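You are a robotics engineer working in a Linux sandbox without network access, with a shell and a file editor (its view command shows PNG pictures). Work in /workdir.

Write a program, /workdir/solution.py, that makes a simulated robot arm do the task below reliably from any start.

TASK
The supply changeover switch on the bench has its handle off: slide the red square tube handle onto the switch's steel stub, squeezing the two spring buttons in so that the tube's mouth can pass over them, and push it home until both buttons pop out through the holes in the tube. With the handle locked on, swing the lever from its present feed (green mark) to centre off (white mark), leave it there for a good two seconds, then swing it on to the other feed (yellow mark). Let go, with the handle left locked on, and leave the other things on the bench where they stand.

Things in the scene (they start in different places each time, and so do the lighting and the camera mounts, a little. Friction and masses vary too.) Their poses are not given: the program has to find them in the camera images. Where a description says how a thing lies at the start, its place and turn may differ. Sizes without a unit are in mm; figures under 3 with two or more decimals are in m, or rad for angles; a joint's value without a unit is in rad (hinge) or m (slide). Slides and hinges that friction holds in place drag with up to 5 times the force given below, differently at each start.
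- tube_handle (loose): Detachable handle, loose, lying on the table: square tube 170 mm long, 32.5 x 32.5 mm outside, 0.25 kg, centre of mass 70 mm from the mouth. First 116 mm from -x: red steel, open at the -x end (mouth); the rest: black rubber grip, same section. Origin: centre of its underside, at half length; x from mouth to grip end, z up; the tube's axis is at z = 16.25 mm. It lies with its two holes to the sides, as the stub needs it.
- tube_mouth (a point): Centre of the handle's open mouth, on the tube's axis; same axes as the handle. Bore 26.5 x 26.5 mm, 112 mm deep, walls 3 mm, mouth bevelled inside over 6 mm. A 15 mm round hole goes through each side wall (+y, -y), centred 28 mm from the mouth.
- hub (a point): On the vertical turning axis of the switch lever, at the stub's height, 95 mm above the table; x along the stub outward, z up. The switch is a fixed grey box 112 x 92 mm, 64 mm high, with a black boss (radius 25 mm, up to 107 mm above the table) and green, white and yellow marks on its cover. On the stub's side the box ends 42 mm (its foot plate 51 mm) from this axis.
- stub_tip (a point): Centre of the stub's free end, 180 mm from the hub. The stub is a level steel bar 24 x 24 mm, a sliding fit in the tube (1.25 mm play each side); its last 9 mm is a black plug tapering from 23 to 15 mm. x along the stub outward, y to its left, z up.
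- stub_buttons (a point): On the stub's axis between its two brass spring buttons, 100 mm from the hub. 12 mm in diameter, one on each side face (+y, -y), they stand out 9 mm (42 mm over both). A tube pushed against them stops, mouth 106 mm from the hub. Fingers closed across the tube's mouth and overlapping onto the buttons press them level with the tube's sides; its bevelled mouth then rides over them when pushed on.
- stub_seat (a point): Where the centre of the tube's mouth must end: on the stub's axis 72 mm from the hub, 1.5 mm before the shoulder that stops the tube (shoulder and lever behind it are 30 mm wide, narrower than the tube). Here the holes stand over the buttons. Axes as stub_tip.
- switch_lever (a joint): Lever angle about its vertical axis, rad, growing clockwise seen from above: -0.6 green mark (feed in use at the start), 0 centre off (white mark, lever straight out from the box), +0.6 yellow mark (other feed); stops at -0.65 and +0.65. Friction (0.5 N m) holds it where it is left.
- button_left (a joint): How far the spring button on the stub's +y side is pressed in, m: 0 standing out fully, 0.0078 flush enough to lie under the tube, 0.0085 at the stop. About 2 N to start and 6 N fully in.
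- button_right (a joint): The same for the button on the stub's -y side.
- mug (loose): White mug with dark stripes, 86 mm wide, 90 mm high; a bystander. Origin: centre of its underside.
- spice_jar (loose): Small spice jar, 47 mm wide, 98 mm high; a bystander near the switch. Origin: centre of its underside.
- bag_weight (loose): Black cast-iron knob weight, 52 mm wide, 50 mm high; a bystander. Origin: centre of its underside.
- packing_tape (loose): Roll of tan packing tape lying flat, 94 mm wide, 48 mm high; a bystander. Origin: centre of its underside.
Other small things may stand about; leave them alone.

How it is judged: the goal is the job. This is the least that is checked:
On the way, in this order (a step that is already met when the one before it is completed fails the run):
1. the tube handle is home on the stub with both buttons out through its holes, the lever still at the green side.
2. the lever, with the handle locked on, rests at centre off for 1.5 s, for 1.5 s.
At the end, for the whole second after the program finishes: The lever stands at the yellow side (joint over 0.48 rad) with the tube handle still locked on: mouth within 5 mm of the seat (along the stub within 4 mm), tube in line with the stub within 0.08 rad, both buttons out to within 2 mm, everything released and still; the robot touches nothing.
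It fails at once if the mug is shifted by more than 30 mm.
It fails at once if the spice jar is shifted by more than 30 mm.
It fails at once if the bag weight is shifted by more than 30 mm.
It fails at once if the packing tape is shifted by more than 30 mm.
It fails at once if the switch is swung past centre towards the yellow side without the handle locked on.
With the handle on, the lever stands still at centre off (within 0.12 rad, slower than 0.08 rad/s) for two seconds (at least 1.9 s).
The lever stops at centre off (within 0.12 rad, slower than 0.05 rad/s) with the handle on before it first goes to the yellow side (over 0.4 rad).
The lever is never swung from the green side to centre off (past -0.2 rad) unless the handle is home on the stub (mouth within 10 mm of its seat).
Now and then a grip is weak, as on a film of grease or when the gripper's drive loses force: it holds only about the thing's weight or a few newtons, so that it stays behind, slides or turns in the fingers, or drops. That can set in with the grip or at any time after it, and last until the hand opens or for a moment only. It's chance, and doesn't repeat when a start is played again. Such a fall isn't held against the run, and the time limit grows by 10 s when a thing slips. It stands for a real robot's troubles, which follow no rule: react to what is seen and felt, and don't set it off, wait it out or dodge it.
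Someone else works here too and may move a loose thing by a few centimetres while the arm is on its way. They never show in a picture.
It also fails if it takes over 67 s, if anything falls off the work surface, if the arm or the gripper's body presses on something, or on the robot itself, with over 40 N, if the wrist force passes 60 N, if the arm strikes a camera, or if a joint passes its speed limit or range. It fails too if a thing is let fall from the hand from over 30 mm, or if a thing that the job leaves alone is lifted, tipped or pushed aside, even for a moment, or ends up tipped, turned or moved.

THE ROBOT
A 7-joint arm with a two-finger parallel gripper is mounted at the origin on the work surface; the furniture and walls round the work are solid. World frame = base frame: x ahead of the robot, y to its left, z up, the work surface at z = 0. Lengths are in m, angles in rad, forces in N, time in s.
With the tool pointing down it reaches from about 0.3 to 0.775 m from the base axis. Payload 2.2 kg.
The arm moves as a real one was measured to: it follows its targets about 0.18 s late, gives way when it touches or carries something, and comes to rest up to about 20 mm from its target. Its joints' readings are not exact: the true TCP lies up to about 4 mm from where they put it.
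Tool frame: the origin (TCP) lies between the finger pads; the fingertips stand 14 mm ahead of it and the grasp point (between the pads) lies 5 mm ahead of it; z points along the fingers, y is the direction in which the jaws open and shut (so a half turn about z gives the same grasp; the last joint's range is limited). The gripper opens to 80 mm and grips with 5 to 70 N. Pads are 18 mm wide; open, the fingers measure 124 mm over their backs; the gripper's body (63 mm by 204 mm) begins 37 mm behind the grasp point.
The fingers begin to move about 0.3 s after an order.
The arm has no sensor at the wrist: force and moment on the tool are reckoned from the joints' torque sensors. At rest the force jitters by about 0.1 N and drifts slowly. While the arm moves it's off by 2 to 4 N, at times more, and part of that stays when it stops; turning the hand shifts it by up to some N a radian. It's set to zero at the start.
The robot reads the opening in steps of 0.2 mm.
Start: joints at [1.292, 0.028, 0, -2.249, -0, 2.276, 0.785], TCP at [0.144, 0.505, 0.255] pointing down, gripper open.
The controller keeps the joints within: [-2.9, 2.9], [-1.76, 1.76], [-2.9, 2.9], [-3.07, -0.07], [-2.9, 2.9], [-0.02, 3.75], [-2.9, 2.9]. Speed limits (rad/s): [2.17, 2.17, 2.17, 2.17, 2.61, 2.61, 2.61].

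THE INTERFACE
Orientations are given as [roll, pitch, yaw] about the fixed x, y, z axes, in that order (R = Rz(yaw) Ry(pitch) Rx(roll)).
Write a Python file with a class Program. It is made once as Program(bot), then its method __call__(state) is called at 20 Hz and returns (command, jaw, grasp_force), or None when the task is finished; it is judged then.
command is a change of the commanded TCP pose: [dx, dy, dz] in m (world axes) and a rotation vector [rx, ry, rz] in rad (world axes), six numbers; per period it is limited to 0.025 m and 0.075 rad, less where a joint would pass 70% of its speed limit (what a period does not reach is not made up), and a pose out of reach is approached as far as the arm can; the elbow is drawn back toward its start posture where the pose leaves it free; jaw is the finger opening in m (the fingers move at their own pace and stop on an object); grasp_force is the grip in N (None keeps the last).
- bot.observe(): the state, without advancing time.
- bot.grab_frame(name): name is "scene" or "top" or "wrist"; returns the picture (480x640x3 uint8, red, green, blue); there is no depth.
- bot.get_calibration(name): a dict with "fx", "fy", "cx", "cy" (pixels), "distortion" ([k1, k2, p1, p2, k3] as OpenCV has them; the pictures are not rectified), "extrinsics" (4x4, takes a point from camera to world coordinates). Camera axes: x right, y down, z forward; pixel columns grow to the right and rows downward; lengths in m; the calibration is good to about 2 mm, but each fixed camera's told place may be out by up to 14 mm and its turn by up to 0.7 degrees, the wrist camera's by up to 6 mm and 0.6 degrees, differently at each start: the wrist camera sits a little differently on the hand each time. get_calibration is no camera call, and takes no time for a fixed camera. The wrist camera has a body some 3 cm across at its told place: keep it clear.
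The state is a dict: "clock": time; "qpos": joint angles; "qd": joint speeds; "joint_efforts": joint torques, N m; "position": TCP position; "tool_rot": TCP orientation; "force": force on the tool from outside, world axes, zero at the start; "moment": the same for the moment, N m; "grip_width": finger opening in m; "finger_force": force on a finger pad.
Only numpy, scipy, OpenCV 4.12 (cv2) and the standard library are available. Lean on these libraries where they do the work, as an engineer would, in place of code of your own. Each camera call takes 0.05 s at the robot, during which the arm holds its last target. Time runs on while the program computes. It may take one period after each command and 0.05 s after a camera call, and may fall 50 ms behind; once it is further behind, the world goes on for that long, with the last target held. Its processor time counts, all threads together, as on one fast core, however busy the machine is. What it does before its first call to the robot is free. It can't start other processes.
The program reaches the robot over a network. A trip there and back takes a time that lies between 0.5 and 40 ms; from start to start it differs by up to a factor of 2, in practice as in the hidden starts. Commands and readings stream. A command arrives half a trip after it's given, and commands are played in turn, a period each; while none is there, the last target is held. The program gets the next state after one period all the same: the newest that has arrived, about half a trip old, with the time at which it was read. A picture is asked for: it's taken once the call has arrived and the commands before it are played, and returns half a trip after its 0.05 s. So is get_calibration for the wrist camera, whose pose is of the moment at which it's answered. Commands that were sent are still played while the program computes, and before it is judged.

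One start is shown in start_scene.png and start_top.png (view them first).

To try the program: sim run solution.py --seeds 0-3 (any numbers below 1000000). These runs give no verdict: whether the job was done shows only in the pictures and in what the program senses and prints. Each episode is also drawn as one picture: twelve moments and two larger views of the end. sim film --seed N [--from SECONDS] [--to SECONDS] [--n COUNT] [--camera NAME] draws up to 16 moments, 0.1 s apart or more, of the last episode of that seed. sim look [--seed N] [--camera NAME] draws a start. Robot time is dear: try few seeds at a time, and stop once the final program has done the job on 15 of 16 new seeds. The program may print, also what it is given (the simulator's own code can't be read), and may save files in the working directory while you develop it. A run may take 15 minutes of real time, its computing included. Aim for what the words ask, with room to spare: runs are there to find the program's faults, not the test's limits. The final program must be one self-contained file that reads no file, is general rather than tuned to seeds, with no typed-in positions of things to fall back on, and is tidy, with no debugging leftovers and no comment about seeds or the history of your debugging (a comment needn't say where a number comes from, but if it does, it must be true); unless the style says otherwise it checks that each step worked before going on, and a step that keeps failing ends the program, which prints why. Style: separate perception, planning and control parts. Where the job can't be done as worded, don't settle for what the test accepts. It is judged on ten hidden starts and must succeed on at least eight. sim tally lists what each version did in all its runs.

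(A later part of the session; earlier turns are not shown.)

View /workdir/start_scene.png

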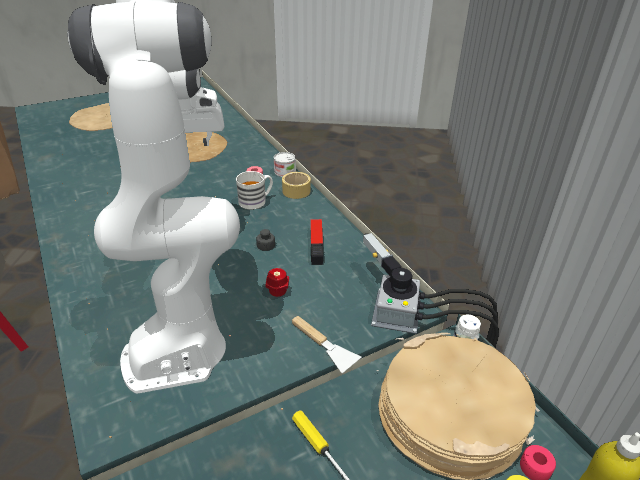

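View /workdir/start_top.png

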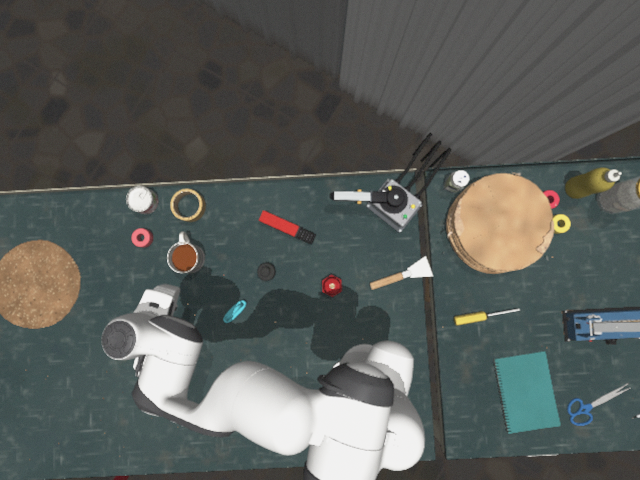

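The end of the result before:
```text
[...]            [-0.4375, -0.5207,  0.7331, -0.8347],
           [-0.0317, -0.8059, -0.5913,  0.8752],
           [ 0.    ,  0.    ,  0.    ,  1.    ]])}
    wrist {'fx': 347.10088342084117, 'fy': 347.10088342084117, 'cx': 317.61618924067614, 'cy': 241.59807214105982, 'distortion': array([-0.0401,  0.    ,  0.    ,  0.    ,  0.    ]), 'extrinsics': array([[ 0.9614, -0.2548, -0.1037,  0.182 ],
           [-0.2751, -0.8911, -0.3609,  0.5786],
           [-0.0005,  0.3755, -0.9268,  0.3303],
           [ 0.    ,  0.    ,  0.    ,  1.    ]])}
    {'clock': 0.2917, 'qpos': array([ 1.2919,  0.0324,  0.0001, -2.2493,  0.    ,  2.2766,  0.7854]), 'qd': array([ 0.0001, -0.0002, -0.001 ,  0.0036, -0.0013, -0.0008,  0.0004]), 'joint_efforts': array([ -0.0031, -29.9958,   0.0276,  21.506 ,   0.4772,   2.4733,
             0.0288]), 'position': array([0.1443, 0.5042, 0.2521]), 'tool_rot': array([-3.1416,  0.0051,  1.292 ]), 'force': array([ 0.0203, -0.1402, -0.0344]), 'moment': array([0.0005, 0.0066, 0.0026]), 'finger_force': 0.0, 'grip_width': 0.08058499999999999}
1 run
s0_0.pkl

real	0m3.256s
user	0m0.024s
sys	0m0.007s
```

```bash
cd /workdir; mkdir -p top; for s in $(seq 0 47); do f=$(sim look --seed $s --camera top | awk '{print $2}'); cp $f top/$s.png; done; python3 -c "
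import cv2,numpy as np
for k in range(2):
  im=[]
  for i in range(24*k,24*k+24):
    a=cv2.imread(f'top/{i}.png')[130:350,100:480].copy(); cv2.putText(a,str(i),(5,20),0,0.6,(0,255,255),2); im.append(a)
  cv2.imwrite(f'm{k}.png',np.vstack([np.hstack(im[j:j+4]) for j in range(0,24,4)]))
"
```

View /workdir/m0.png

View /workdir/m1.png

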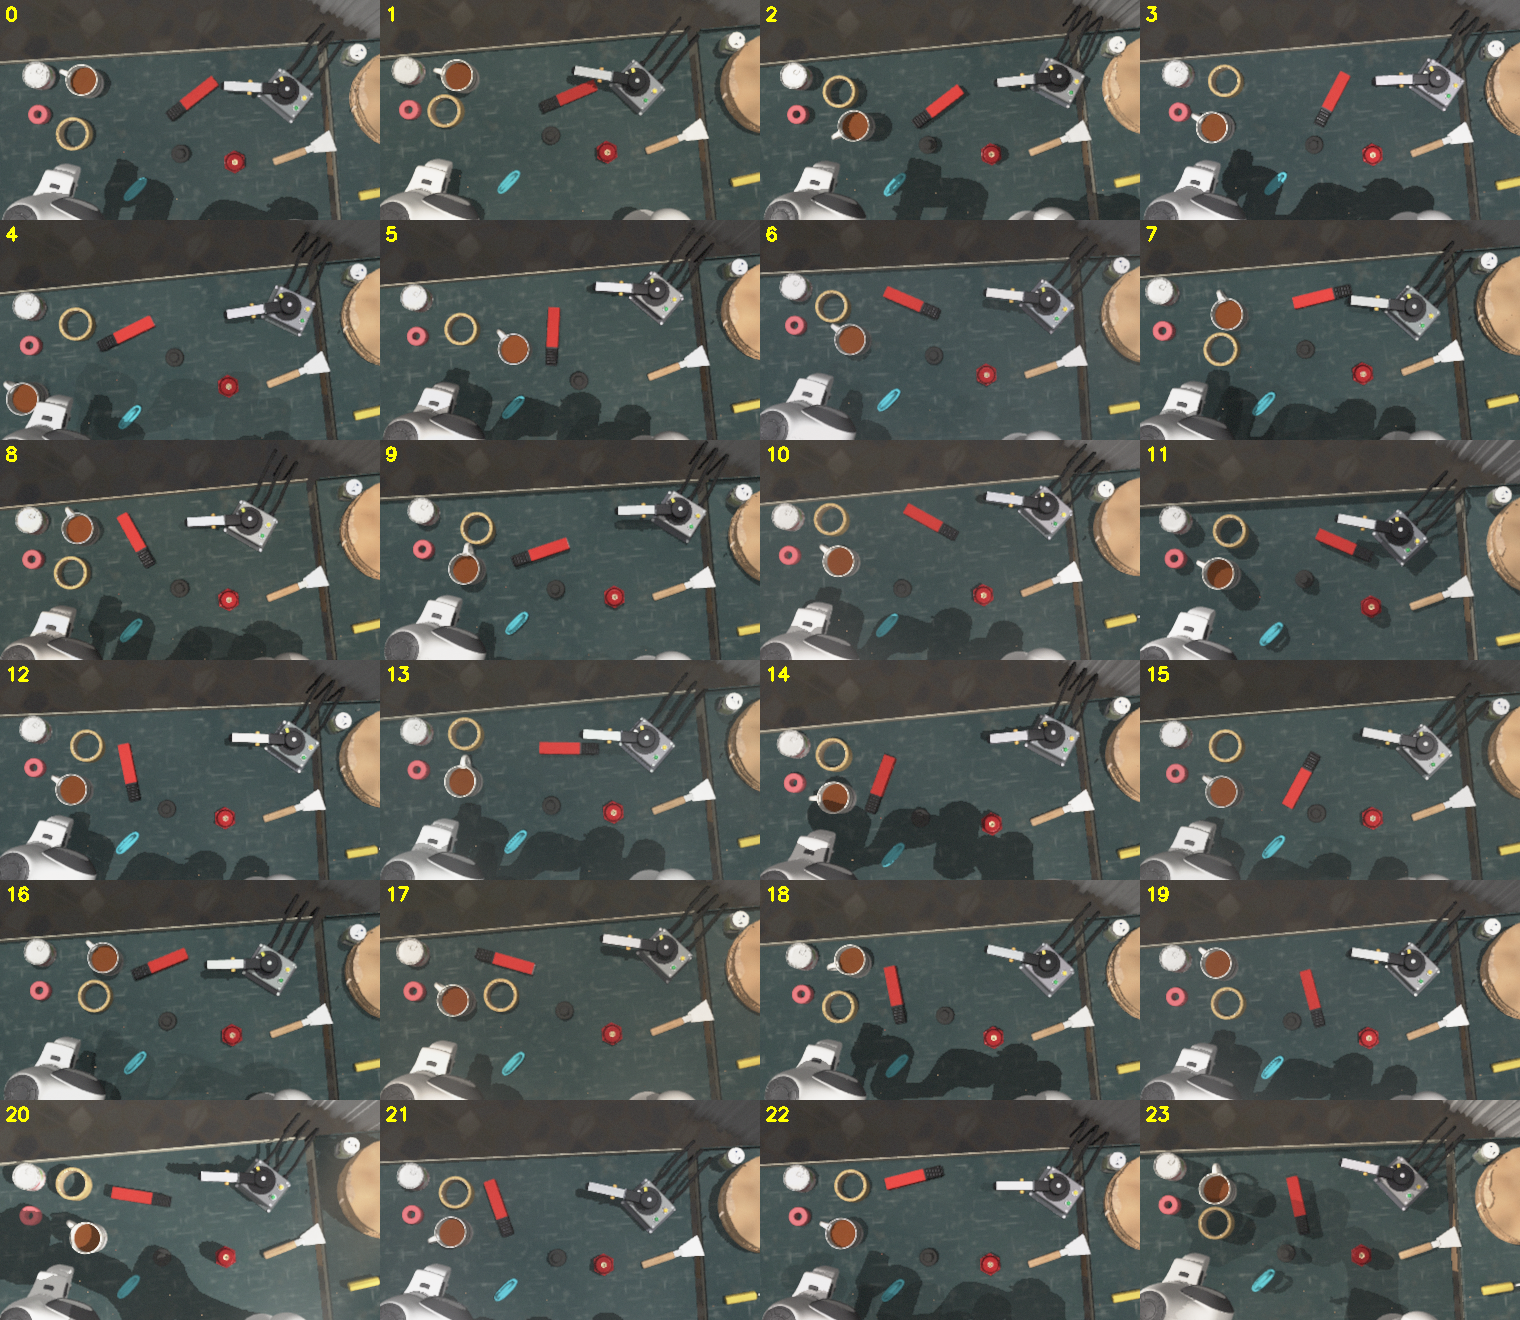

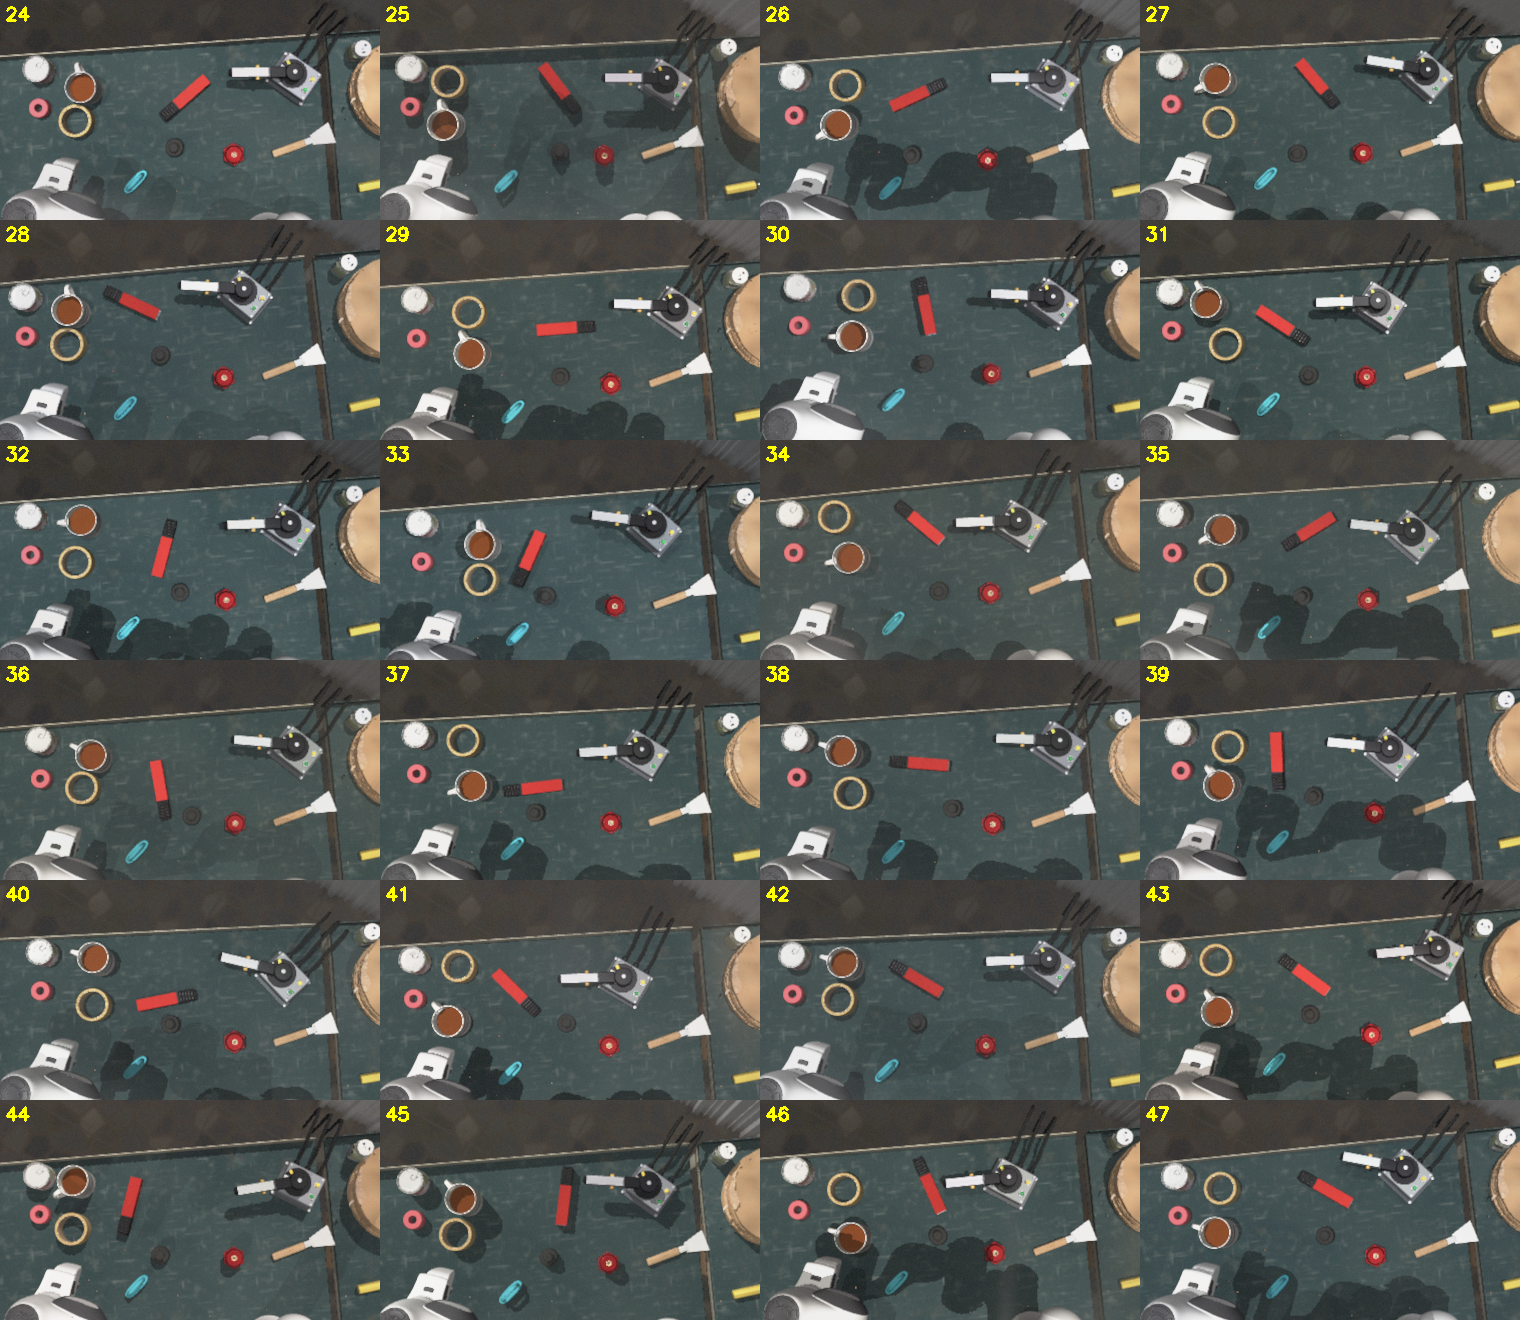

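```bash
cd /workdir; cat > p1.py <<'E'
import numpy as np, cv2, pickle, time, os
from scipy.spatial.transform import Rotation as Ro
def down(yaw): return Ro.from_euler('xyz',[np.pi,0,yaw])
class Program:
    def __init__(s,bot):
        s.bot=bot; s.st=bot.observe(); s.log=[]; s.fr=[]
        s.p=s.st['position'].copy(); s.R=Ro.from_euler('xyz',s.st['tool_rot']); s.jaw=.08
        s.g=s.run()
    def shot(s,n='wrist'):
        im=s.bot.grab_frame(n); c=s.bot.get_calibration(n); s.fr.append((n,im,c,s.bot.observe()))
    def move(s,p,R,T):
        p0,R0=s.p.copy(),s.R; rv=(R*R0.inv()).as_rotvec(); n=int(T*20)
        for i in range(1,n+1):
            u=i/n; u=u**3*(10-15*u+6*u*u)
            pn=p0+u*(np.array(p)-p0); Rn=Ro.from_rotvec(u*rv)*R0
            c=np.r_[pn-s.p,(Rn*s.R.inv()).as_rotvec()]; s.p,s.R=pn,Rn
            yield c
    def wait(s,T):
        for i in range(int(T*20)): yield np.zeros(6)
    def run(s):
        s.shot(); s.shot('top')
        yield from s.move([.5,0,.25],down(1.57),2.2); yield from s.wait(1); s.shot()
        yield from s.move([.5,0,.19],down(1.57),.8); yield from s.wait(1); s.shot()
        for k in range(6):
            yield from s.move(s.p+[.002,0,0],s.R,.1); yield from s.wait(.4)
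        for k in range(6):
            yield from s.move(s.p+[0,.002,0],s.R,.1); yield from s.wait(.4)
        s.jaw=.05
        yield from s.move([.5,0.15,.19],down(1.57),1); yield from s.wait(1); s.shot()
        s.jaw=.0325
        yield from s.move([.5,0.15,.19],down(0),1.8); yield from s.wait(.7); s.shot()
        s.jaw=0
        yield from s.move([.5,0.2,.19],down(-1.57),1.8); yield from s.wait(.7); s.shot()
        yield from s.move([.5,0.2,.19],down(-2.1),1.); yield from s.wait(.7); s.shot()
    def __call__(s,st):
        s.st=st; s.log.append((st,s.p.copy(),s.R.as_rotvec()))
        c=next(s.g,None)
        if c is None:
            pickle.dump((s.log,s.fr),open('/workdir/d/p1.pkl','wb')); return None
        return c,s.jaw,40
E
sim run p1.py --seeds 0
cat > a1.py <<'E'
import pickle,numpy as np,cv2
from scipy.spatial.transform import Rotation as Ro
np.set_printoptions(precision=3,suppress=True,linewidth=200)
log,fr=pickle.load(open('d/p1.pkl','rb'))
for st,p,r in log[::3]:
    R=Ro.from_euler('xyz',st['tool_rot'])
    print(f"{st['clock']:.2f}",p,((st['position']-p)*1e3).round(1),np.degrees((R*Ro.from_rotvec(r).inv()).as_rotvec()).round(2),st['qpos'].round(2),st['force'].round(1),round(st['grip_width'],4))
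for n,im,c,st in fr:
    if n=='wrist':
        T=np.eye(4);T[:3,:3]=Ro.from_euler('xyz',st['tool_rot']).as_matrix();T[:3,3]=st['position']
        X=np.linalg.inv(T)@c['extrinsics'];print(X[:3,3]*1e3,Ro.from_matrix(X[:3,:3]).as_euler('xyz',degrees=True))
im=[f[1][...,::-1] for f in fr if f[0]=='wrist'][:6]
cv2.imwrite('m.png',np.vstack([np.hstack(im[0:2]),np.hstack(im[2:4]),np.hstack(im[4:6])]))
E
python3 a1.py
```

View /workdir/m.png

```text
seed 0: ran (22.02 s)
  peaks (forces smoothed over 0.04 s; joint_speed as a share of its limit): {'wrist_N': 1.35, 'joint_speed': 0.69}
seed 0 drawn, picture: /workdir/pics/film_2_0.png
1 run
0.00 [0.144 0.504 0.252] [0. 0. 0.] [-0. -0. -0.] [ 1.29  0.03  0.   -2.25 -0.    2.28  0.79] [0. 0. 0.] 0.0806
0.35 [0.145 0.503 0.252] [-1.   1.4  0. ] [-0.   -0.   -0.05] [ 1.29  0.03  0.   -2.25 -0.    2.28  0.79] [-0.  -0.1  0. ] 0.0806
0.50 [0.152 0.494 0.252] [-7.3 10.3  0. ] [-0.01  0.   -0.33] [ 1.29  0.03  0.   -2.25  0.    2.28  0.79] [-0.1 -0.1  0.1] 0.0806
0.65 [0.166 0.473 0.252] [-19.8  29.   -1.4] [-0.21  0.05 -1.23] [ 1.29  0.03 -0.   -2.25 -0.    2.28  0.79] [-0.6  0.8  0.9] 0.0801
0.80 [0.19  0.439 0.252] [-33.8  53.   -5.3] [-0.72  0.19 -2.19] [ 1.28  0.02 -0.02 -2.27 -0.    2.28  0.76] [-1.8  3.2 -0.5] 0.0799
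0.95 [0.223 0.393 0.252] [-44.2  75.6  -7.4] [-1.02  0.41 -2.96] [ 1.25 -0.01 -0.05 -2.32 -0.    2.29  0.69] [-1.6  1.7 -0.6] 0.0799
1.10 [0.263 0.336 0.251] [-50.4  92.4  -6.7] [-1.17  0.55 -3.62] [ 1.2  -0.07 -0.09 -2.4  -0.01  2.3   0.58] [-1.8  2.1 -1.2] 0.0799
1.25 [0.307 0.274 0.251] [-52.9 100.9  -4.7] [-1.3   0.51 -4.11] [ 1.14 -0.15 -0.16 -2.48 -0.04  2.3   0.44] [-1.4  0.9 -0.1] 0.0799
1.40 [0.352 0.209 0.251] [-53.6 101.1  -2.9] [-1.27  0.54 -4.4 ] [ 1.05 -0.22 -0.24 -2.55 -0.08  2.3   0.28] [-1.7  3.8 -2.2] 0.0799
1.55 [0.395 0.148 0.251] [-54.6  95.9  -1.7] [-0.94  0.67 -4.4 ] [ 0.96 -0.27 -0.34 -2.58 -0.13  2.3   0.09] [-2.5  1.5 -0.9] 0.0799
1.70 [0.433 0.095 0.25 ] [-54.8  85.8  -1.8] [-0.26  0.75 -4.1 ] [ 0.87 -0.28 -0.43 -2.59 -0.15  2.31 -0.1 ] [-2.4  1.6 -1.3] 0.0799
1.85 [0.463 0.052 0.25 ] [-55.   69.9  -1.1] [ 0.88  0.63 -3.52] [ 0.79 -0.28 -0.51 -2.57 -0.16  2.31 -0.29] [-1.8  0.6 -0.9] 0.0799
2.00 [0.484 0.023 0.25 ] [-48.2  50.    2. ] [ 1.05  0.06 -2.68] [ 0.73 -0.24 -0.57 -2.52 -0.15  2.32 -0.45] [-2.3  2.1 -2. ] 0.0799
2.15 [0.496 0.006 0.25 ] [-36.5  31.7   3.1] [ 1.06 -0.19 -2.  ] [ 0.68 -0.19 -0.6  -2.47 -0.12  2.32 -0.58] [-3.5  2.  -2.6] 0.0799
2.30 [0.5  0.   0.25] [-23.4  16.6   1.6] [ 0.7  -0.2  -1.39] [ 0.64 -0.13 -0.61 -2.42 -0.08  2.32 -0.67] [-5.1  2.7 -0.7] 0.0799
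2.45 [0.5  0.   0.25] [-13.9   6.7  -0.8] [ 0.21 -0.1  -1.03] [ 0.62 -0.09 -0.6  -2.39 -0.06  2.32 -0.71] [-4.3  1.5 -1.4] 0.0799
2.60 [0.5  0.   0.25] [-10.4   5.   -2.1] [-0.11 -0.02 -0.86] [ 0.59 -0.07 -0.58 -2.38 -0.06  2.32 -0.72] [-3.8  1.1 -1.6] 0.0799
2.75 [0.5  0.   0.25] [-9.9  6.1 -2.1] [-0.21 -0.03 -0.77] [ 0.56 -0.07 -0.55 -2.37 -0.05  2.32 -0.72] [-3.9  0.5 -1.8] 0.0799
2.90 [0.5  0.   0.25] [-9.9  6.4 -1.6] [-0.22 -0.09 -0.75] [ 0.53 -0.07 -0.52 -2.37 -0.05  2.32 -0.72] [-3.5  0.3 -1.9] 0.0799
3.05 [0.5  0.   0.25] [-9.8  6.1 -1.2] [-0.22 -0.13 -0.76] [ 0.51 -0.07 -0.49 -2.37 -0.05  2.32 -0.72] [-3.   0.6 -2.2] 0.0799
3.20 [0.5  0.   0.25] [-9.8  6.  -1. ] [-0.23 -0.15 -0.76] [ 0.48 -0.07 -0.47 -2.37 -0.05  2.32 -0.72] [-2.9  0.5 -2.3] 0.0799
3.35 [0.5  0.   0.25] [-9.8  6.  -1. ] [-0.25 -0.14 -0.76] [ 0.46 -0.07 -0.44 -2.37 -0.05  2.32 -0.73] [-2.9  0.5 -2.2] 0.0799
3.63 [0.5   0.    0.249] [-9.8  6.  -0.2] [-0.3  -0.13 -0.76] [ 0.42 -0.07 -0.4  -2.37 -0.04  2.32 -0.73] [-3.1  0.5 -2.3] 0.0799
3.78 [0.5   0.    0.239] [-9.8  6.1  9.5] [-0.3  -0.1  -0.76] [ 0.41 -0.07 -0.39 -2.37 -0.04  2.32 -0.73] [-3.   0.5 -2. ] 0.0799
3.93 [0.5  0.   0.22] [-9.9  6.2 25.8] [-0.24  0.12 -0.77] [ 0.39 -0.06 -0.38 -2.37 -0.03  2.32 -0.73] [-3.6  0.8 -0.4] 0.0799
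4.08 [0.5   0.    0.201] [-7.4  6.1 34.2] [-0.2   0.09 -0.77] [ 0.37 -0.03 -0.36 -2.38 -0.02  2.35 -0.74] [-3.2  1.7  0.8] 0.0799
4.23 [0.5   0.    0.191] [-6.   6.2 23.9] [-0.3   0.17 -0.75] [ 0.35  0.01 -0.34 -2.39 -0.    2.4  -0.76] [-1.9  1.   0.4] 0.0799
4.38 [0.5  0.   0.19] [-5.8  6.1  6.2] [-0.56  0.49 -0.71] [ 0.34  0.05 -0.32 -2.39  0.01  2.44 -0.77] [-3.7  0.3 -2.2] 0.0799
4.53 [0.5  0.   0.19] [-5.5  6.  -1.7] [-0.75  0.73 -0.69] [ 0.32  0.07 -0.3  -2.39  0.01  2.45 -0.77] [-2.8  0.2 -0.7] 0.0799
4.68 [0.5  0.   0.19] [-5.4  5.9 -2.1] [-0.7   0.73 -0.72] [ 0.3   0.07 -0.29 -2.39  0.01  2.45 -0.77] [-3.1  0.4 -0.1] 0.0799
4.83 [0.5  0.   0.19] [-5.4  5.7 -2.3] [-0.64  0.73 -0.76] [ 0.29  0.07 -0.28 -2.39  0.01  2.45 -0.77] [-3.1  0.4 -0.3] 0.0799
4.98 [0.5  0.   0.19] [-5.4  5.8 -2.4] [-0.58  0.73 -0.76] [ 0.28  0.07 -0.26 -2.39  0.01  2.45 -0.77] [-3.2  0.4 -0.4] 0.0799
5.13 [0.5  0.   0.19] [-5.4  6.  -2.5] [-0.53  0.74 -0.76] [ 0.26  0.07 -0.25 -2.39  0.01  2.45 -0.77] [-3.3  0.2 -0.4] 0.0799
5.28 [0.5  0.   0.19] [-5.4  6.1 -2.6] [-0.48  0.74 -0.76] [ 0.25  0.07 -0.24 -2.39  0.01  2.45 -0.77] [-3.3  0.  -0.3] 0.0799
5.58 [0.502 0.    0.19 ] [-7.4  6.2 -2.7] [-0.4   0.75 -0.77] [ 0.23  0.07 -0.22 -2.39  0.01  2.45 -0.77] [-3.3 -0.  -0.3] 0.0799
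5.72 [0.502 0.    0.19 ] [-7.3  6.3 -2.7] [-0.38  0.72 -0.77] [ 0.23  0.07 -0.21 -2.39  0.01  2.45 -0.77] [-3.1 -0.2 -0.3] 0.0799
5.88 [0.502 0.    0.19 ] [-7.2  6.4 -2.7] [-0.34  0.7  -0.76] [ 0.22  0.07 -0.2  -2.39  0.01  2.45 -0.77] [-3.2 -0.1 -0.4] 0.0799
6.03 [0.503 0.    0.19 ] [-8.2  6.4 -2.8] [-0.3   0.7  -0.77] [ 0.21  0.07 -0.19 -2.39  0.01  2.45 -0.77] [-3.2 -0.1 -0.4] 0.0799
6.17 [0.504 0.    0.19 ] [-9.1  6.4 -2.8] [-0.26  0.69 -0.78] [ 0.2   0.07 -0.18 -2.39  0.01  2.45 -0.77] [-3.2  0.  -0.6] 0.0799
6.33 [0.504 0.    0.19 ] [-9.   6.5 -2.8] [-0.23  0.66 -0.78] [ 0.19  0.07 -0.17 -2.39  0.01  2.46 -0.77] [-3.1 -0.1 -0.7] 0.0799
6.47 [0.504 0.    0.19 ] [-9.   6.6 -2.9] [-0.19  0.65 -0.79] [ 0.18  0.07 -0.17 -2.39  0.01  2.46 -0.77] [-3.1  0.  -0.5] 0.0799
6.62 [0.506 0.    0.19 ] [-11.    6.6  -2.9] [-0.16  0.65 -0.79] [ 0.17  0.07 -0.16 -2.39  0.01  2.46 -0.77] [-3.2 -0.1 -0.5] 0.0799
6.78 [0.506 0.    0.19 ] [-10.6   6.7  -2.6] [-0.12  0.6  -0.79] [ 0.16  0.07 -0.15 -2.39  0.01  2.46 -0.77] [-3.5  0.2 -0.9] 0.0799
6.92 [0.506 0.    0.19 ] [-10.1   6.8  -2.2] [-0.09  0.55 -0.79] [ 0.16  0.07 -0.14 -2.39  0.01  2.46 -0.77] [-3.7  0.5 -1.2] 0.0799
7.08 [0.508 0.    0.19 ] [-12.1   6.8  -2.2] [-0.07  0.54 -0.8 ] [ 0.15  0.07 -0.14 -2.39  0.01  2.46 -0.77] [-3.9  0.4 -1.3] 0.0799
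7.22 [0.508 0.    0.19 ] [-11.6   6.9  -1.9] [-0.04  0.49 -0.8 ] [ 0.14  0.07 -0.13 -2.39  0.01  2.46 -0.77] [-3.8  0.7 -1.6] 0.0799
7.38 [0.508 0.    0.19 ] [-10.8   6.9  -1.2] [-0.01  0.39 -0.8 ] [ 0.14  0.07 -0.12 -2.39  0.01  2.46 -0.77] [-3.6  0.4 -2. ] 0.0799
7.53 [0.509 0.    0.19 ] [-11.7   7.   -1.1] [ 0.01  0.37 -0.8 ] [ 0.13  0.07 -0.12 -2.39  0.01  2.46 -0.77] [-3.5  0.2 -2.2] 0.0799
7.67 [0.51 0.   0.19] [-12.5   7.   -1. ] [ 0.04  0.36 -0.8 ] [ 0.13  0.07 -0.11 -2.39  0.01  2.46 -0.77] [-3.5  0.4 -2.4] 0.0799
7.83 [0.51 0.   0.19] [-11.6   7.1  -0.2] [ 0.06  0.25 -0.8 ] [ 0.12  0.07 -0.11 -2.39  0.01  2.46 -0.77] [-3.2  0.6 -2.5] 0.0799
7.97 [0.51 0.   0.19] [-11.2   7.1  -0. ] [ 0.08  0.22 -0.81] [ 0.12  0.07 -0.1  -2.39  0.01  2.46 -0.77] [-3.1  0.6 -2.5] 0.0799
8.12 [0.512 0.    0.19 ] [-13.2   7.1  -0.1] [ 0.1   0.22 -0.81] [ 0.11  0.07 -0.1  -2.39  0.01  2.46 -0.77] [-3.1  0.8 -2.4] 0.0799
8.28 [0.512 0.    0.19 ] [-12.2   7.2   0. ] [ 0.11  0.17 -0.81] [ 0.11  0.08 -0.09 -2.38  0.01  2.46 -0.77] [-3.3  0.6 -1.9] 0.0799
8.43 [0.512 0.    0.19 ] [-11.3   7.2  -0.1] [ 0.11  0.15 -0.81] [ 0.1   0.08 -0.09 -2.38  0.01  2.46 -0.77] [-3.7  0.4 -1.4] 0.0799
8.57 [0.512 0.002 0.19 ] [-11.1   5.2  -0.3] [ 0.13  0.17 -0.81] [ 0.1   0.08 -0.09 -2.38  0.01  2.46 -0.77] [-3.6  0.5 -1.3] 0.0799
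8.72 [0.512 0.002 0.19 ] [-11.1   5.8  -0.3] [ 0.14  0.17 -0.75] [ 0.1   0.08 -0.08 -2.38  0.01  2.46 -0.77] [-3.5  0.1 -1.2] 0.0799
8.88 [0.512 0.002 0.19 ] [-11.1   7.   -0.3] [ 0.16  0.17 -0.61] [ 0.09  0.08 -0.08 -2.38  0.01  2.46 -0.77] [-3.1  0.2 -1.3] 0.0799
9.03 [0.512 0.003 0.19 ] [-11.1   6.3  -0.3] [ 0.18  0.17 -0.59] [ 0.09  0.08 -0.07 -2.38  0.01  2.46 -0.77] [-3.2 -0.2 -1.2] 0.0799
9.18 [0.512 0.004 0.19 ] [-11.1   5.3  -0.3] [ 0.19  0.17 -0.59] [ 0.09  0.08 -0.07 -2.38  0.01  2.46 -0.77] [-3.2 -0.3 -1. ] 0.0799
9.32 [0.512 0.004 0.19 ] [-11.1   6.5  -0.3] [ 0.21  0.17 -0.46] [ 0.09  0.08 -0.07 -2.38  0.01  2.46 -0.77] [-3.  -0.3 -0.5] 0.0799
9.47 [0.512 0.004 0.19 ] [-11.1   7.1  -0.3] [ 0.22  0.17 -0.39] [ 0.09  0.08 -0.06 -2.38  0.01  2.46 -0.77] [-2.8 -0.5 -0.8] 0.0799
9.62 [0.512 0.006 0.19 ] [-11.1   5.1  -0.3] [ 0.24  0.17 -0.4 ] [ 0.08  0.08 -0.06 -2.38  0.01  2.46 -0.77] [-2.9 -0.6 -0.7] 0.0799
9.78 [0.512 0.006 0.19 ] [-11.1   5.9  -0.3] [ 0.25  0.17 -0.3 ] [ 0.08  0.08 -0.06 -2.38  0.01  2.46 -0.77] [-2.9 -1.2 -0.8] 0.0799
9.93 [0.512 0.006 0.19 ] [-11.1   6.9  -0.3] [ 0.26  0.17 -0.2 ] [ 0.08  0.08 -0.05 -2.38  0.01  2.46 -0.77] [-2.6 -1.3 -0.1] 0.0799
10.07 [0.512 0.008 0.19 ] [-11.1   4.9  -0.3] [ 0.27  0.17 -0.2 ] [ 0.08  0.08 -0.05 -2.38  0.01  2.46 -0.77] [-2.8 -1.4 -0.1] 0.0799
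10.22 [0.512 0.008 0.19 ] [-11.1   5.3  -0.3] [ 0.28  0.17 -0.15] [ 0.08  0.08 -0.05 -2.38  0.01  2.46 -0.77] [-2.7 -1.7 -0.2] 0.0799
10.38 [0.512 0.008 0.19 ] [-11.1   6.5  -0.3] [ 0.3   0.17 -0.02] [ 0.08  0.08 -0.05 -2.38  0.01  2.46 -0.77] [-2.6 -1.7  0.2] 0.0799
10.53 [0.512 0.009 0.19 ] [-11.1   5.8  -0.3] [0.3  0.17 0.01] [ 0.07  0.08 -0.05 -2.38  0.01  2.46 -0.77] [-2.6 -1.5 -0. ] 0.0799
10.68 [0.512 0.01  0.19 ] [-11.1   4.8  -0.3] [0.31 0.17 0.01] [ 0.07  0.08 -0.04 -2.38  0.01  2.46 -0.77] [-2.5 -1.7  0.1] 0.0799
10.82 [0.512 0.01  0.19 ] [-11.1   6.   -0.3] [0.32 0.17 0.14] [ 0.07  0.08 -0.04 -2.38  0.01  2.46 -0.77] [-2.8 -1.4  0.6] 0.0799
10.97 [0.512 0.01  0.19 ] [-11.1   6.6  -0.3] [0.33 0.17 0.2 ] [ 0.07  0.08 -0.04 -2.38  0.01  2.46 -0.77] [-2.8 -1.2  0.4] 0.0799
11.12 [0.512 0.012 0.19 ] [-11.1   4.5  -0.3] [0.33 0.17 0.2 ] [ 0.07  0.08 -0.04 -2.38  0.01  2.46 -0.77] [-2.9 -1.3  0.2] 0.0799
11.28 [0.512 0.012 0.19 ] [-11.1   5.4  -0.3] [0.34 0.17 0.29] [ 0.07  0.08 -0.04 -2.38  0.01  2.46 -0.77] [-3.5 -1.4 -0.1] 0.0799
11.43 [0.512 0.012 0.19 ] [-11.1   6.2  -0.3] [0.35 0.17 0.39] [ 0.07  0.08 -0.04 -2.38  0.01  2.46 -0.77] [-3.5 -1.3 -0.3] 0.0799
11.57 [0.512 0.013 0.19 ] [-11.    5.1  -0.3] [0.36 0.17 0.4 ] [ 0.07  0.08 -0.03 -2.38  0.01  2.46 -0.77] [-3.5 -1.2 -0.4] 0.0799
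11.72 [0.511 0.026 0.19 ] [-9.9 -7.8 -0.3] [0.36 0.17 0.41] [ 0.07  0.08 -0.03 -2.38  0.01  2.46 -0.77] [-3.3 -1.4 -0.3] 0.0799
11.88 [0.508 0.056 0.19 ] [ -7.5 -32.4  -0.3] [0.4  0.17 0.7 ] [ 0.07  0.08 -0.02 -2.38  0.01  2.46 -0.76] [-2.6 -2.1 -0.9] 0.0772
12.03 [0.505 0.094 0.19 ] [ -5.4 -51.9  -0.3] [0.52 0.2  0.66] [ 0.08  0.08  0.   -2.38  0.01  2.46 -0.73] [-2.4 -3.6 -1.7] 0.0636
12.18 [0.502 0.127 0.19 ] [ -5.6 -50.   -0.1] [0.66 0.19 0.65] [ 0.12  0.08  0.03 -2.38  0.01  2.46 -0.65] [-3.  -1.1 -2.2] 0.0513
12.32 [0.5   0.146 0.19 ] [ -8.1 -28.5   0.3] [0.85 0.11 0.74] [ 0.17  0.09  0.06 -2.36  0.01  2.46 -0.58] [-4.4  2.3 -0.1] 0.0502
12.47 [0.5  0.15 0.19] [-11.1  -3.6   0.2] [1.02 0.06 0.83] [ 0.2   0.1   0.08 -2.35  0.01  2.46 -0.52] [-2.8  0.8 -0.2] 0.0499
12.62 [0.5  0.15 0.19] [-11.5   6.2  -0.4] [1.09 0.06 0.82] [ 0.22  0.11  0.09 -2.34  0.01  2.46 -0.5 ] [-2.3  0.8 -0.4] 0.0499
12.78 [0.5  0.15 0.19] [-10.8   6.2  -0.9] [1.09 0.08 0.77] [ 0.22  0.11  0.09 -2.34  0.01  2.46 -0.5 ] [-2.3  0.8 -0.2] 0.0499
12.93 [0.5  0.15 0.19] [-10.5   5.8  -0.9] [1.09 0.07 0.72] [ 0.22  0.11  0.09 -2.34  0.01  2.46 -0.5 ] [-2.2  0.8 -0.1] 0.0499
13.07 [0.5  0.15 0.19] [-10.3   5.2  -0.9] [1.08 0.07 0.65] [ 0.22  0.11  0.08 -2.34  0.01  2.46 -0.5 ] [-1.9  1.1  0. ] 0.0499
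13.22 [0.5  0.15 0.19] [-10.1   4.6  -0.9] [1.07 0.06 0.58] [ 0.22  0.11  0.08 -2.34  0.01  2.46 -0.5 ] [-2.1  1.2  0. ] 0.0499
13.38 [0.5  0.15 0.19] [-10.    4.3  -0.9] [1.06 0.06 0.54] [ 0.22  0.11  0.08 -2.34  0.01  2.46 -0.5 ] [-2.5  1.1 -0. ] 0.0499
13.66 [0.5  0.15 0.19] [-10.    4.3  -0.9] [1.02 0.05 0.58] [ 0.23  0.11  0.07 -2.34  0.01  2.46 -0.5 ] [-2.5  1.  -0.1] 0.0499
13.81 [0.5  0.15 0.19] [-10.    4.3  -0.9] [1.01 0.04 1.61] [ 0.23  0.11  0.07 -2.34  0.01  2.46 -0.5 ] [-2.6  1.1  0. ] 0.0499
13.96 [0.5  0.15 0.19] [-9.9  4.1 -0.9] [0.99 0.   4.98] [ 0.23  0.11  0.07 -2.34  0.01  2.46 -0.5 ] [-3.3  1.4  0.2] 0.0499
14.11 [0.5  0.15 0.19] [-9.8  3.9 -0.9] [ 0.95 -0.04  9.79] [ 0.24  0.11  0.06 -2.34  0.01  2.46 -0.45] [-3.   1.8  0.1] 0.0384
14.26 [0.5  0.15 0.19] [-9.9  4.  -0.9] [ 0.9  -0.09 14.8 ] [ 0.25  0.11  0.06 -2.34  0.01  2.46 -0.36] [-2.8  1.8  0.3] 0.0327
14.41 [0.5  0.15 0.19] [-9.9  4.2 -1. ] [ 0.82 -0.13 18.88] [ 0.26  0.11  0.04 -2.34  0.01  2.46 -0.2 ] [-0.6 -0.1  0.1] 0.0325
14.56 [0.5  0.15 0.19] [-10.    4.4  -1. ] [ 0.73 -0.16 21.36] [ 0.27  0.11  0.03 -2.34  0.01  2.46  0.  ] [-0.5 -1.1 -0.8] 0.0325
14.71 [0.5  0.15 0.19] [-10.    4.6  -1. ] [ 0.63 -0.17 22.27] [ 0.29  0.11  0.01 -2.34  0.01  2.46  0.22] [ 1.5 -0.9 -1.7] 0.0325
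14.86 [0.5  0.15 0.19] [-10.    4.6  -1. ] [ 0.54 -0.18 21.  ] [ 0.3   0.11 -0.   -2.34  0.01  2.46  0.44] [ 3.6 -2.7 -0.6] 0.0325
15.01 [0.5  0.15 0.19] [-10.    4.6  -1. ] [ 0.47 -0.17 17.36] [ 0.32  0.11 -0.01 -2.34  0.01  2.46  0.66] [ 4.4 -3.2 -0.8] 0.0325
15.16 [0.5  0.15 0.19] [-10.    4.5  -1. ] [ 0.41 -0.17 12.48] [ 0.33  0.11 -0.02 -2.34  0.01  2.46  0.83] [ 3.4 -5.8 -0.3] 0.0325
15.31 [0.5  0.15 0.19] [-9.9  4.3 -1. ] [ 0.38 -0.16  7.61] [ 0.33  0.11 -0.03 -2.34  0.01  2.46  0.94] [ 5.1 -7.  -0. ] 0.0325
15.46 [0.5  0.15 0.19] [-9.8  4.  -1. ] [ 0.38 -0.15  4.32] [ 0.33  0.11 -0.03 -2.34  0.01  2.46  1.  ] [ 4.5 -6.9 -0.7] 0.0325
15.61 [0.5  0.15 0.19] [-9.8  3.8 -1. ] [ 0.38 -0.15  3.19] [ 0.33  0.11 -0.03 -2.34  0.01  2.46  1.02] [ 4.7 -7.4 -0.8] 0.0325
15.76 [0.5  0.15 0.19] [-9.8  3.8 -1. ] [ 0.38 -0.15  2.92] [ 0.33  0.11 -0.03 -2.34  0.01  2.46  1.03] [ 5.3 -7.1 -0.9] 0.0325
15.91 [0.5  0.15 0.19] [-9.8  3.8 -1. ] [ 0.38 -0.15  2.85] [ 0.33  0.11 -0.03 -2.34  0.01  2.46  1.03] [ 5. -7. -1.] 0.0325
16.06 [0.5  0.15 0.19] [-9.8  3.8 -1. ] [ 0.38 -0.15  2.83] [ 0.33  0.11 -0.03 -2.34  0.01  2.46  1.03] [ 5.1 -7.  -1. ] 0.0325
16.34 [0.5  0.15 0.19] [-9.8  3.7 -1. ] [ 0.38 -0.15  2.96] [ 0.33  0.11 -0.03 -2.34  0.01  2.46  1.03] [ 5. -7. -1.] 0.0325
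16.49 [0.5   0.151 0.19 ] [-9.8  2.7 -1. ] [ 0.37 -0.15  4.67] [ 0.33  0.11 -0.03 -2.34  0.01  2.46  1.03] [ 5.2 -7.  -1.1] 0.0325
16.64 [0.5   0.154 0.19 ] [-9.8 -0.  -1. ] [ 0.37 -0.17  8.51] [ 0.33  0.11 -0.03 -2.34  0.01  2.46  1.05] [ 4.8 -6.4 -1.2] 0.0297
16.79 [0.5   0.159 0.19 ] [-9.6 -4.1 -0.7] [ 0.37 -0.22 13.41] [ 0.34  0.11 -0.03 -2.34  0.01  2.46  1.11] [ 5.2 -7.6 -2.6] 0.0159
16.94 [0.5   0.165 0.19 ] [-9.8 -6.7 -0.5] [ 0.37 -0.3  18.18] [ 0.34  0.11 -0.03 -2.34  0.01  2.46  1.24] [  6.4 -10.7  -2.1] 0.002
17.09 [0.5   0.172 0.19 ] [-10.3  -7.2  -0.5] [ 0.36 -0.37 21.77] [ 0.36  0.12 -0.03 -2.33  0.01  2.46  1.42] [  6.  -10.4   0.9] 0.0005
17.24 [0.5  0.18 0.19] [-10.6  -6.8  -0.7] [ 0.33 -0.45 23.75] [ 0.38  0.12 -0.04 -2.33  0.01  2.46  1.65] [  4.3 -13.1  -1. ] 0.0005
17.39 [0.5   0.187 0.19 ] [-10.5  -5.9  -1. ] [ 0.28 -0.53 24.05] [ 0.4   0.13 -0.04 -2.32  0.01  2.46  1.88] [  4.7 -15.7  -1.3] 0.0005
17.54 [0.5   0.193 0.19 ] [-10.2  -4.3  -1.4] [ 0.23 -0.62 21.93] [ 0.42  0.14 -0.05 -2.31  0.01  2.46  2.12] [  1.7 -17.2  -2.9] 0.0005
17.69 [0.5   0.197 0.19 ] [-9.9 -1.9 -1.8] [ 0.18 -0.64 17.78] [ 0.44  0.14 -0.06 -2.3   0.01  2.45  2.33] [ -0.4 -16.   -2.6] 0.0005
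17.84 [0.5   0.199 0.19 ] [-9.7  0.7 -2. ] [ 0.14 -0.59 12.77] [ 0.45  0.15 -0.06 -2.29  0.01  2.45  2.49] [ -1.3 -14.6  -1.4] 0.0005
17.99 [0.5  0.2  0.19] [-9.4  2.8 -2.1] [ 0.12 -0.54  8.26] [ 0.46  0.15 -0.07 -2.29  0.01  2.45  2.59] [ -0.5 -15.8  -0.5] 0.0005
18.14 [0.5  0.2  0.19] [-9.   3.4 -2.2] [ 0.11 -0.52  5.77] [ 0.46  0.16 -0.07 -2.28  0.01  2.45  2.64] [ -0.1 -15.7  -0.3] 0.0005
18.29 [0.5  0.2  0.19] [-8.8  3.3 -2.2] [ 0.11 -0.51  5.05] [ 0.46  0.16 -0.07 -2.28  0.01  2.45  2.65] [ -0.4 -16.   -0.8] 0.0005
18.44 [0.5  0.2  0.19] [-8.8  3.3 -2.2] [ 0.11 -0.51  4.88] [ 0.46  0.16 -0.07 -2.28  0.01  2.45  2.65] [ -0.6 -16.3  -0.7] 0.0005
18.59 [0.5  0.2  0.19] [-8.8  3.3 -2.2] [ 0.11 -0.51  4.84] [ 0.46  0.16 -0.07 -2.28  0.01  2.45  2.65] [ -0.5 -16.3  -0.6] 0.0005
18.74 [0.5  0.2  0.19] [-8.8  3.3 -2.2] [ 0.11 -0.5   4.82] [ 0.46  0.16 -0.07 -2.28  0.01  2.45  2.65] [ -0.7 -16.3  -0.7] 0.0005
19.02 [0.5  0.2  0.19] [-8.8  3.3 -2.2] [ 0.1  -0.51  5.62] [ 0.46  0.16 -0.07 -2.28  0.01  2.45  2.65] [ -0.5 -16.4  -0.7] 0.0005
19.18 [0.5  0.2  0.19] [-8.8  3.3 -2.2] [ 0.09 -0.51  9.32] [ 0.46  0.16 -0.07 -2.28  0.01  2.45  2.66] [ -0.8 -15.8  -0.8] 0.0005
19.32 [0.5  0.2  0.19] [-8.8  3.3 -2.2] [ 0.06 -0.49 14.05] [ 0.46  0.16 -0.07 -2.28  0.01  2.45  2.71] [ -1.6 -16.1  -1.2] 0.0005
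19.48 [0.5  0.2  0.19] [-8.5  2.3 -2.2] [-0.1  -0.49 16.81] [ 0.47  0.16 -0.08 -2.28  0.01  2.45  2.81] [ -2.1 -15.1  -1. ] 0.0005
19.62 [0.5  0.2  0.19] [-8.5  0.1 -3.2] [-0.29 -0.27 18.74] [ 0.61  0.16 -0.23 -2.28  0.05  2.44  2.86] [ -1.1 -13.7   0.3] 0.0005
19.77 [0.5  0.2  0.19] [-10.5   1.2  -5.5] [-0.04  0.15 18.24] [ 0.83  0.18 -0.44 -2.28  0.12  2.44  2.87] [ -1.8 -14.5   1.1] 0.0005
19.93 [0.5  0.2  0.19] [-11.9   2.9  -7.3] [ 0.    0.34 15.62] [ 1.03  0.2  -0.63 -2.28  0.19  2.43  2.87] [ -2.5 -15.4   0.8] 0.0005
20.07 [0.5  0.2  0.19] [-11.    4.4  -7.1] [-0.34  0.12 14.52] [ 1.11  0.22 -0.71 -2.28  0.21  2.43  2.88] [ -3.2 -14.2   0.6] 0.0005
20.23 [0.5  0.2  0.19] [-9.5  3.  -6.4] [-0.5   0.01 14.17] [ 1.12  0.22 -0.73 -2.27  0.21  2.43  2.88] [ -4.1 -13.9   0. ] 0.0005
20.38 [0.5  0.2  0.19] [-8.5  1.1 -5.9] [-0.52 -0.01 13.94] [ 1.12  0.22 -0.73 -2.27  0.21  2.43  2.88] [ -4.  -14.3  -0.4] 0.0005
20.52 [0.5  0.2  0.19] [-8.4  0.8 -5.8] [-0.53 -0.01 13.91] [ 1.12  0.22 -0.73 -2.27  0.21  2.43  2.88] [ -3.6 -14.1  -0.4] 0.0005
[ 81.478  15.748 -78.658] [-21.764  -0.028  89.994]
[ 81.479  15.75  -78.658] [-21.764  -0.028  89.994]
[ 81.48   15.749 -78.659] [-21.767  -0.028  89.993]
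[ 81.478  15.751 -78.659] [-21.764  -0.027  89.994]
[ 81.476  15.751 -78.657] [-21.764  -0.028  89.994]
[ 81.477  15.751 -78.66 ] [-21.764  -0.028  89.994]
[ 81.479  15.751 -78.657] [-21.764  -0.027  89.994]
```

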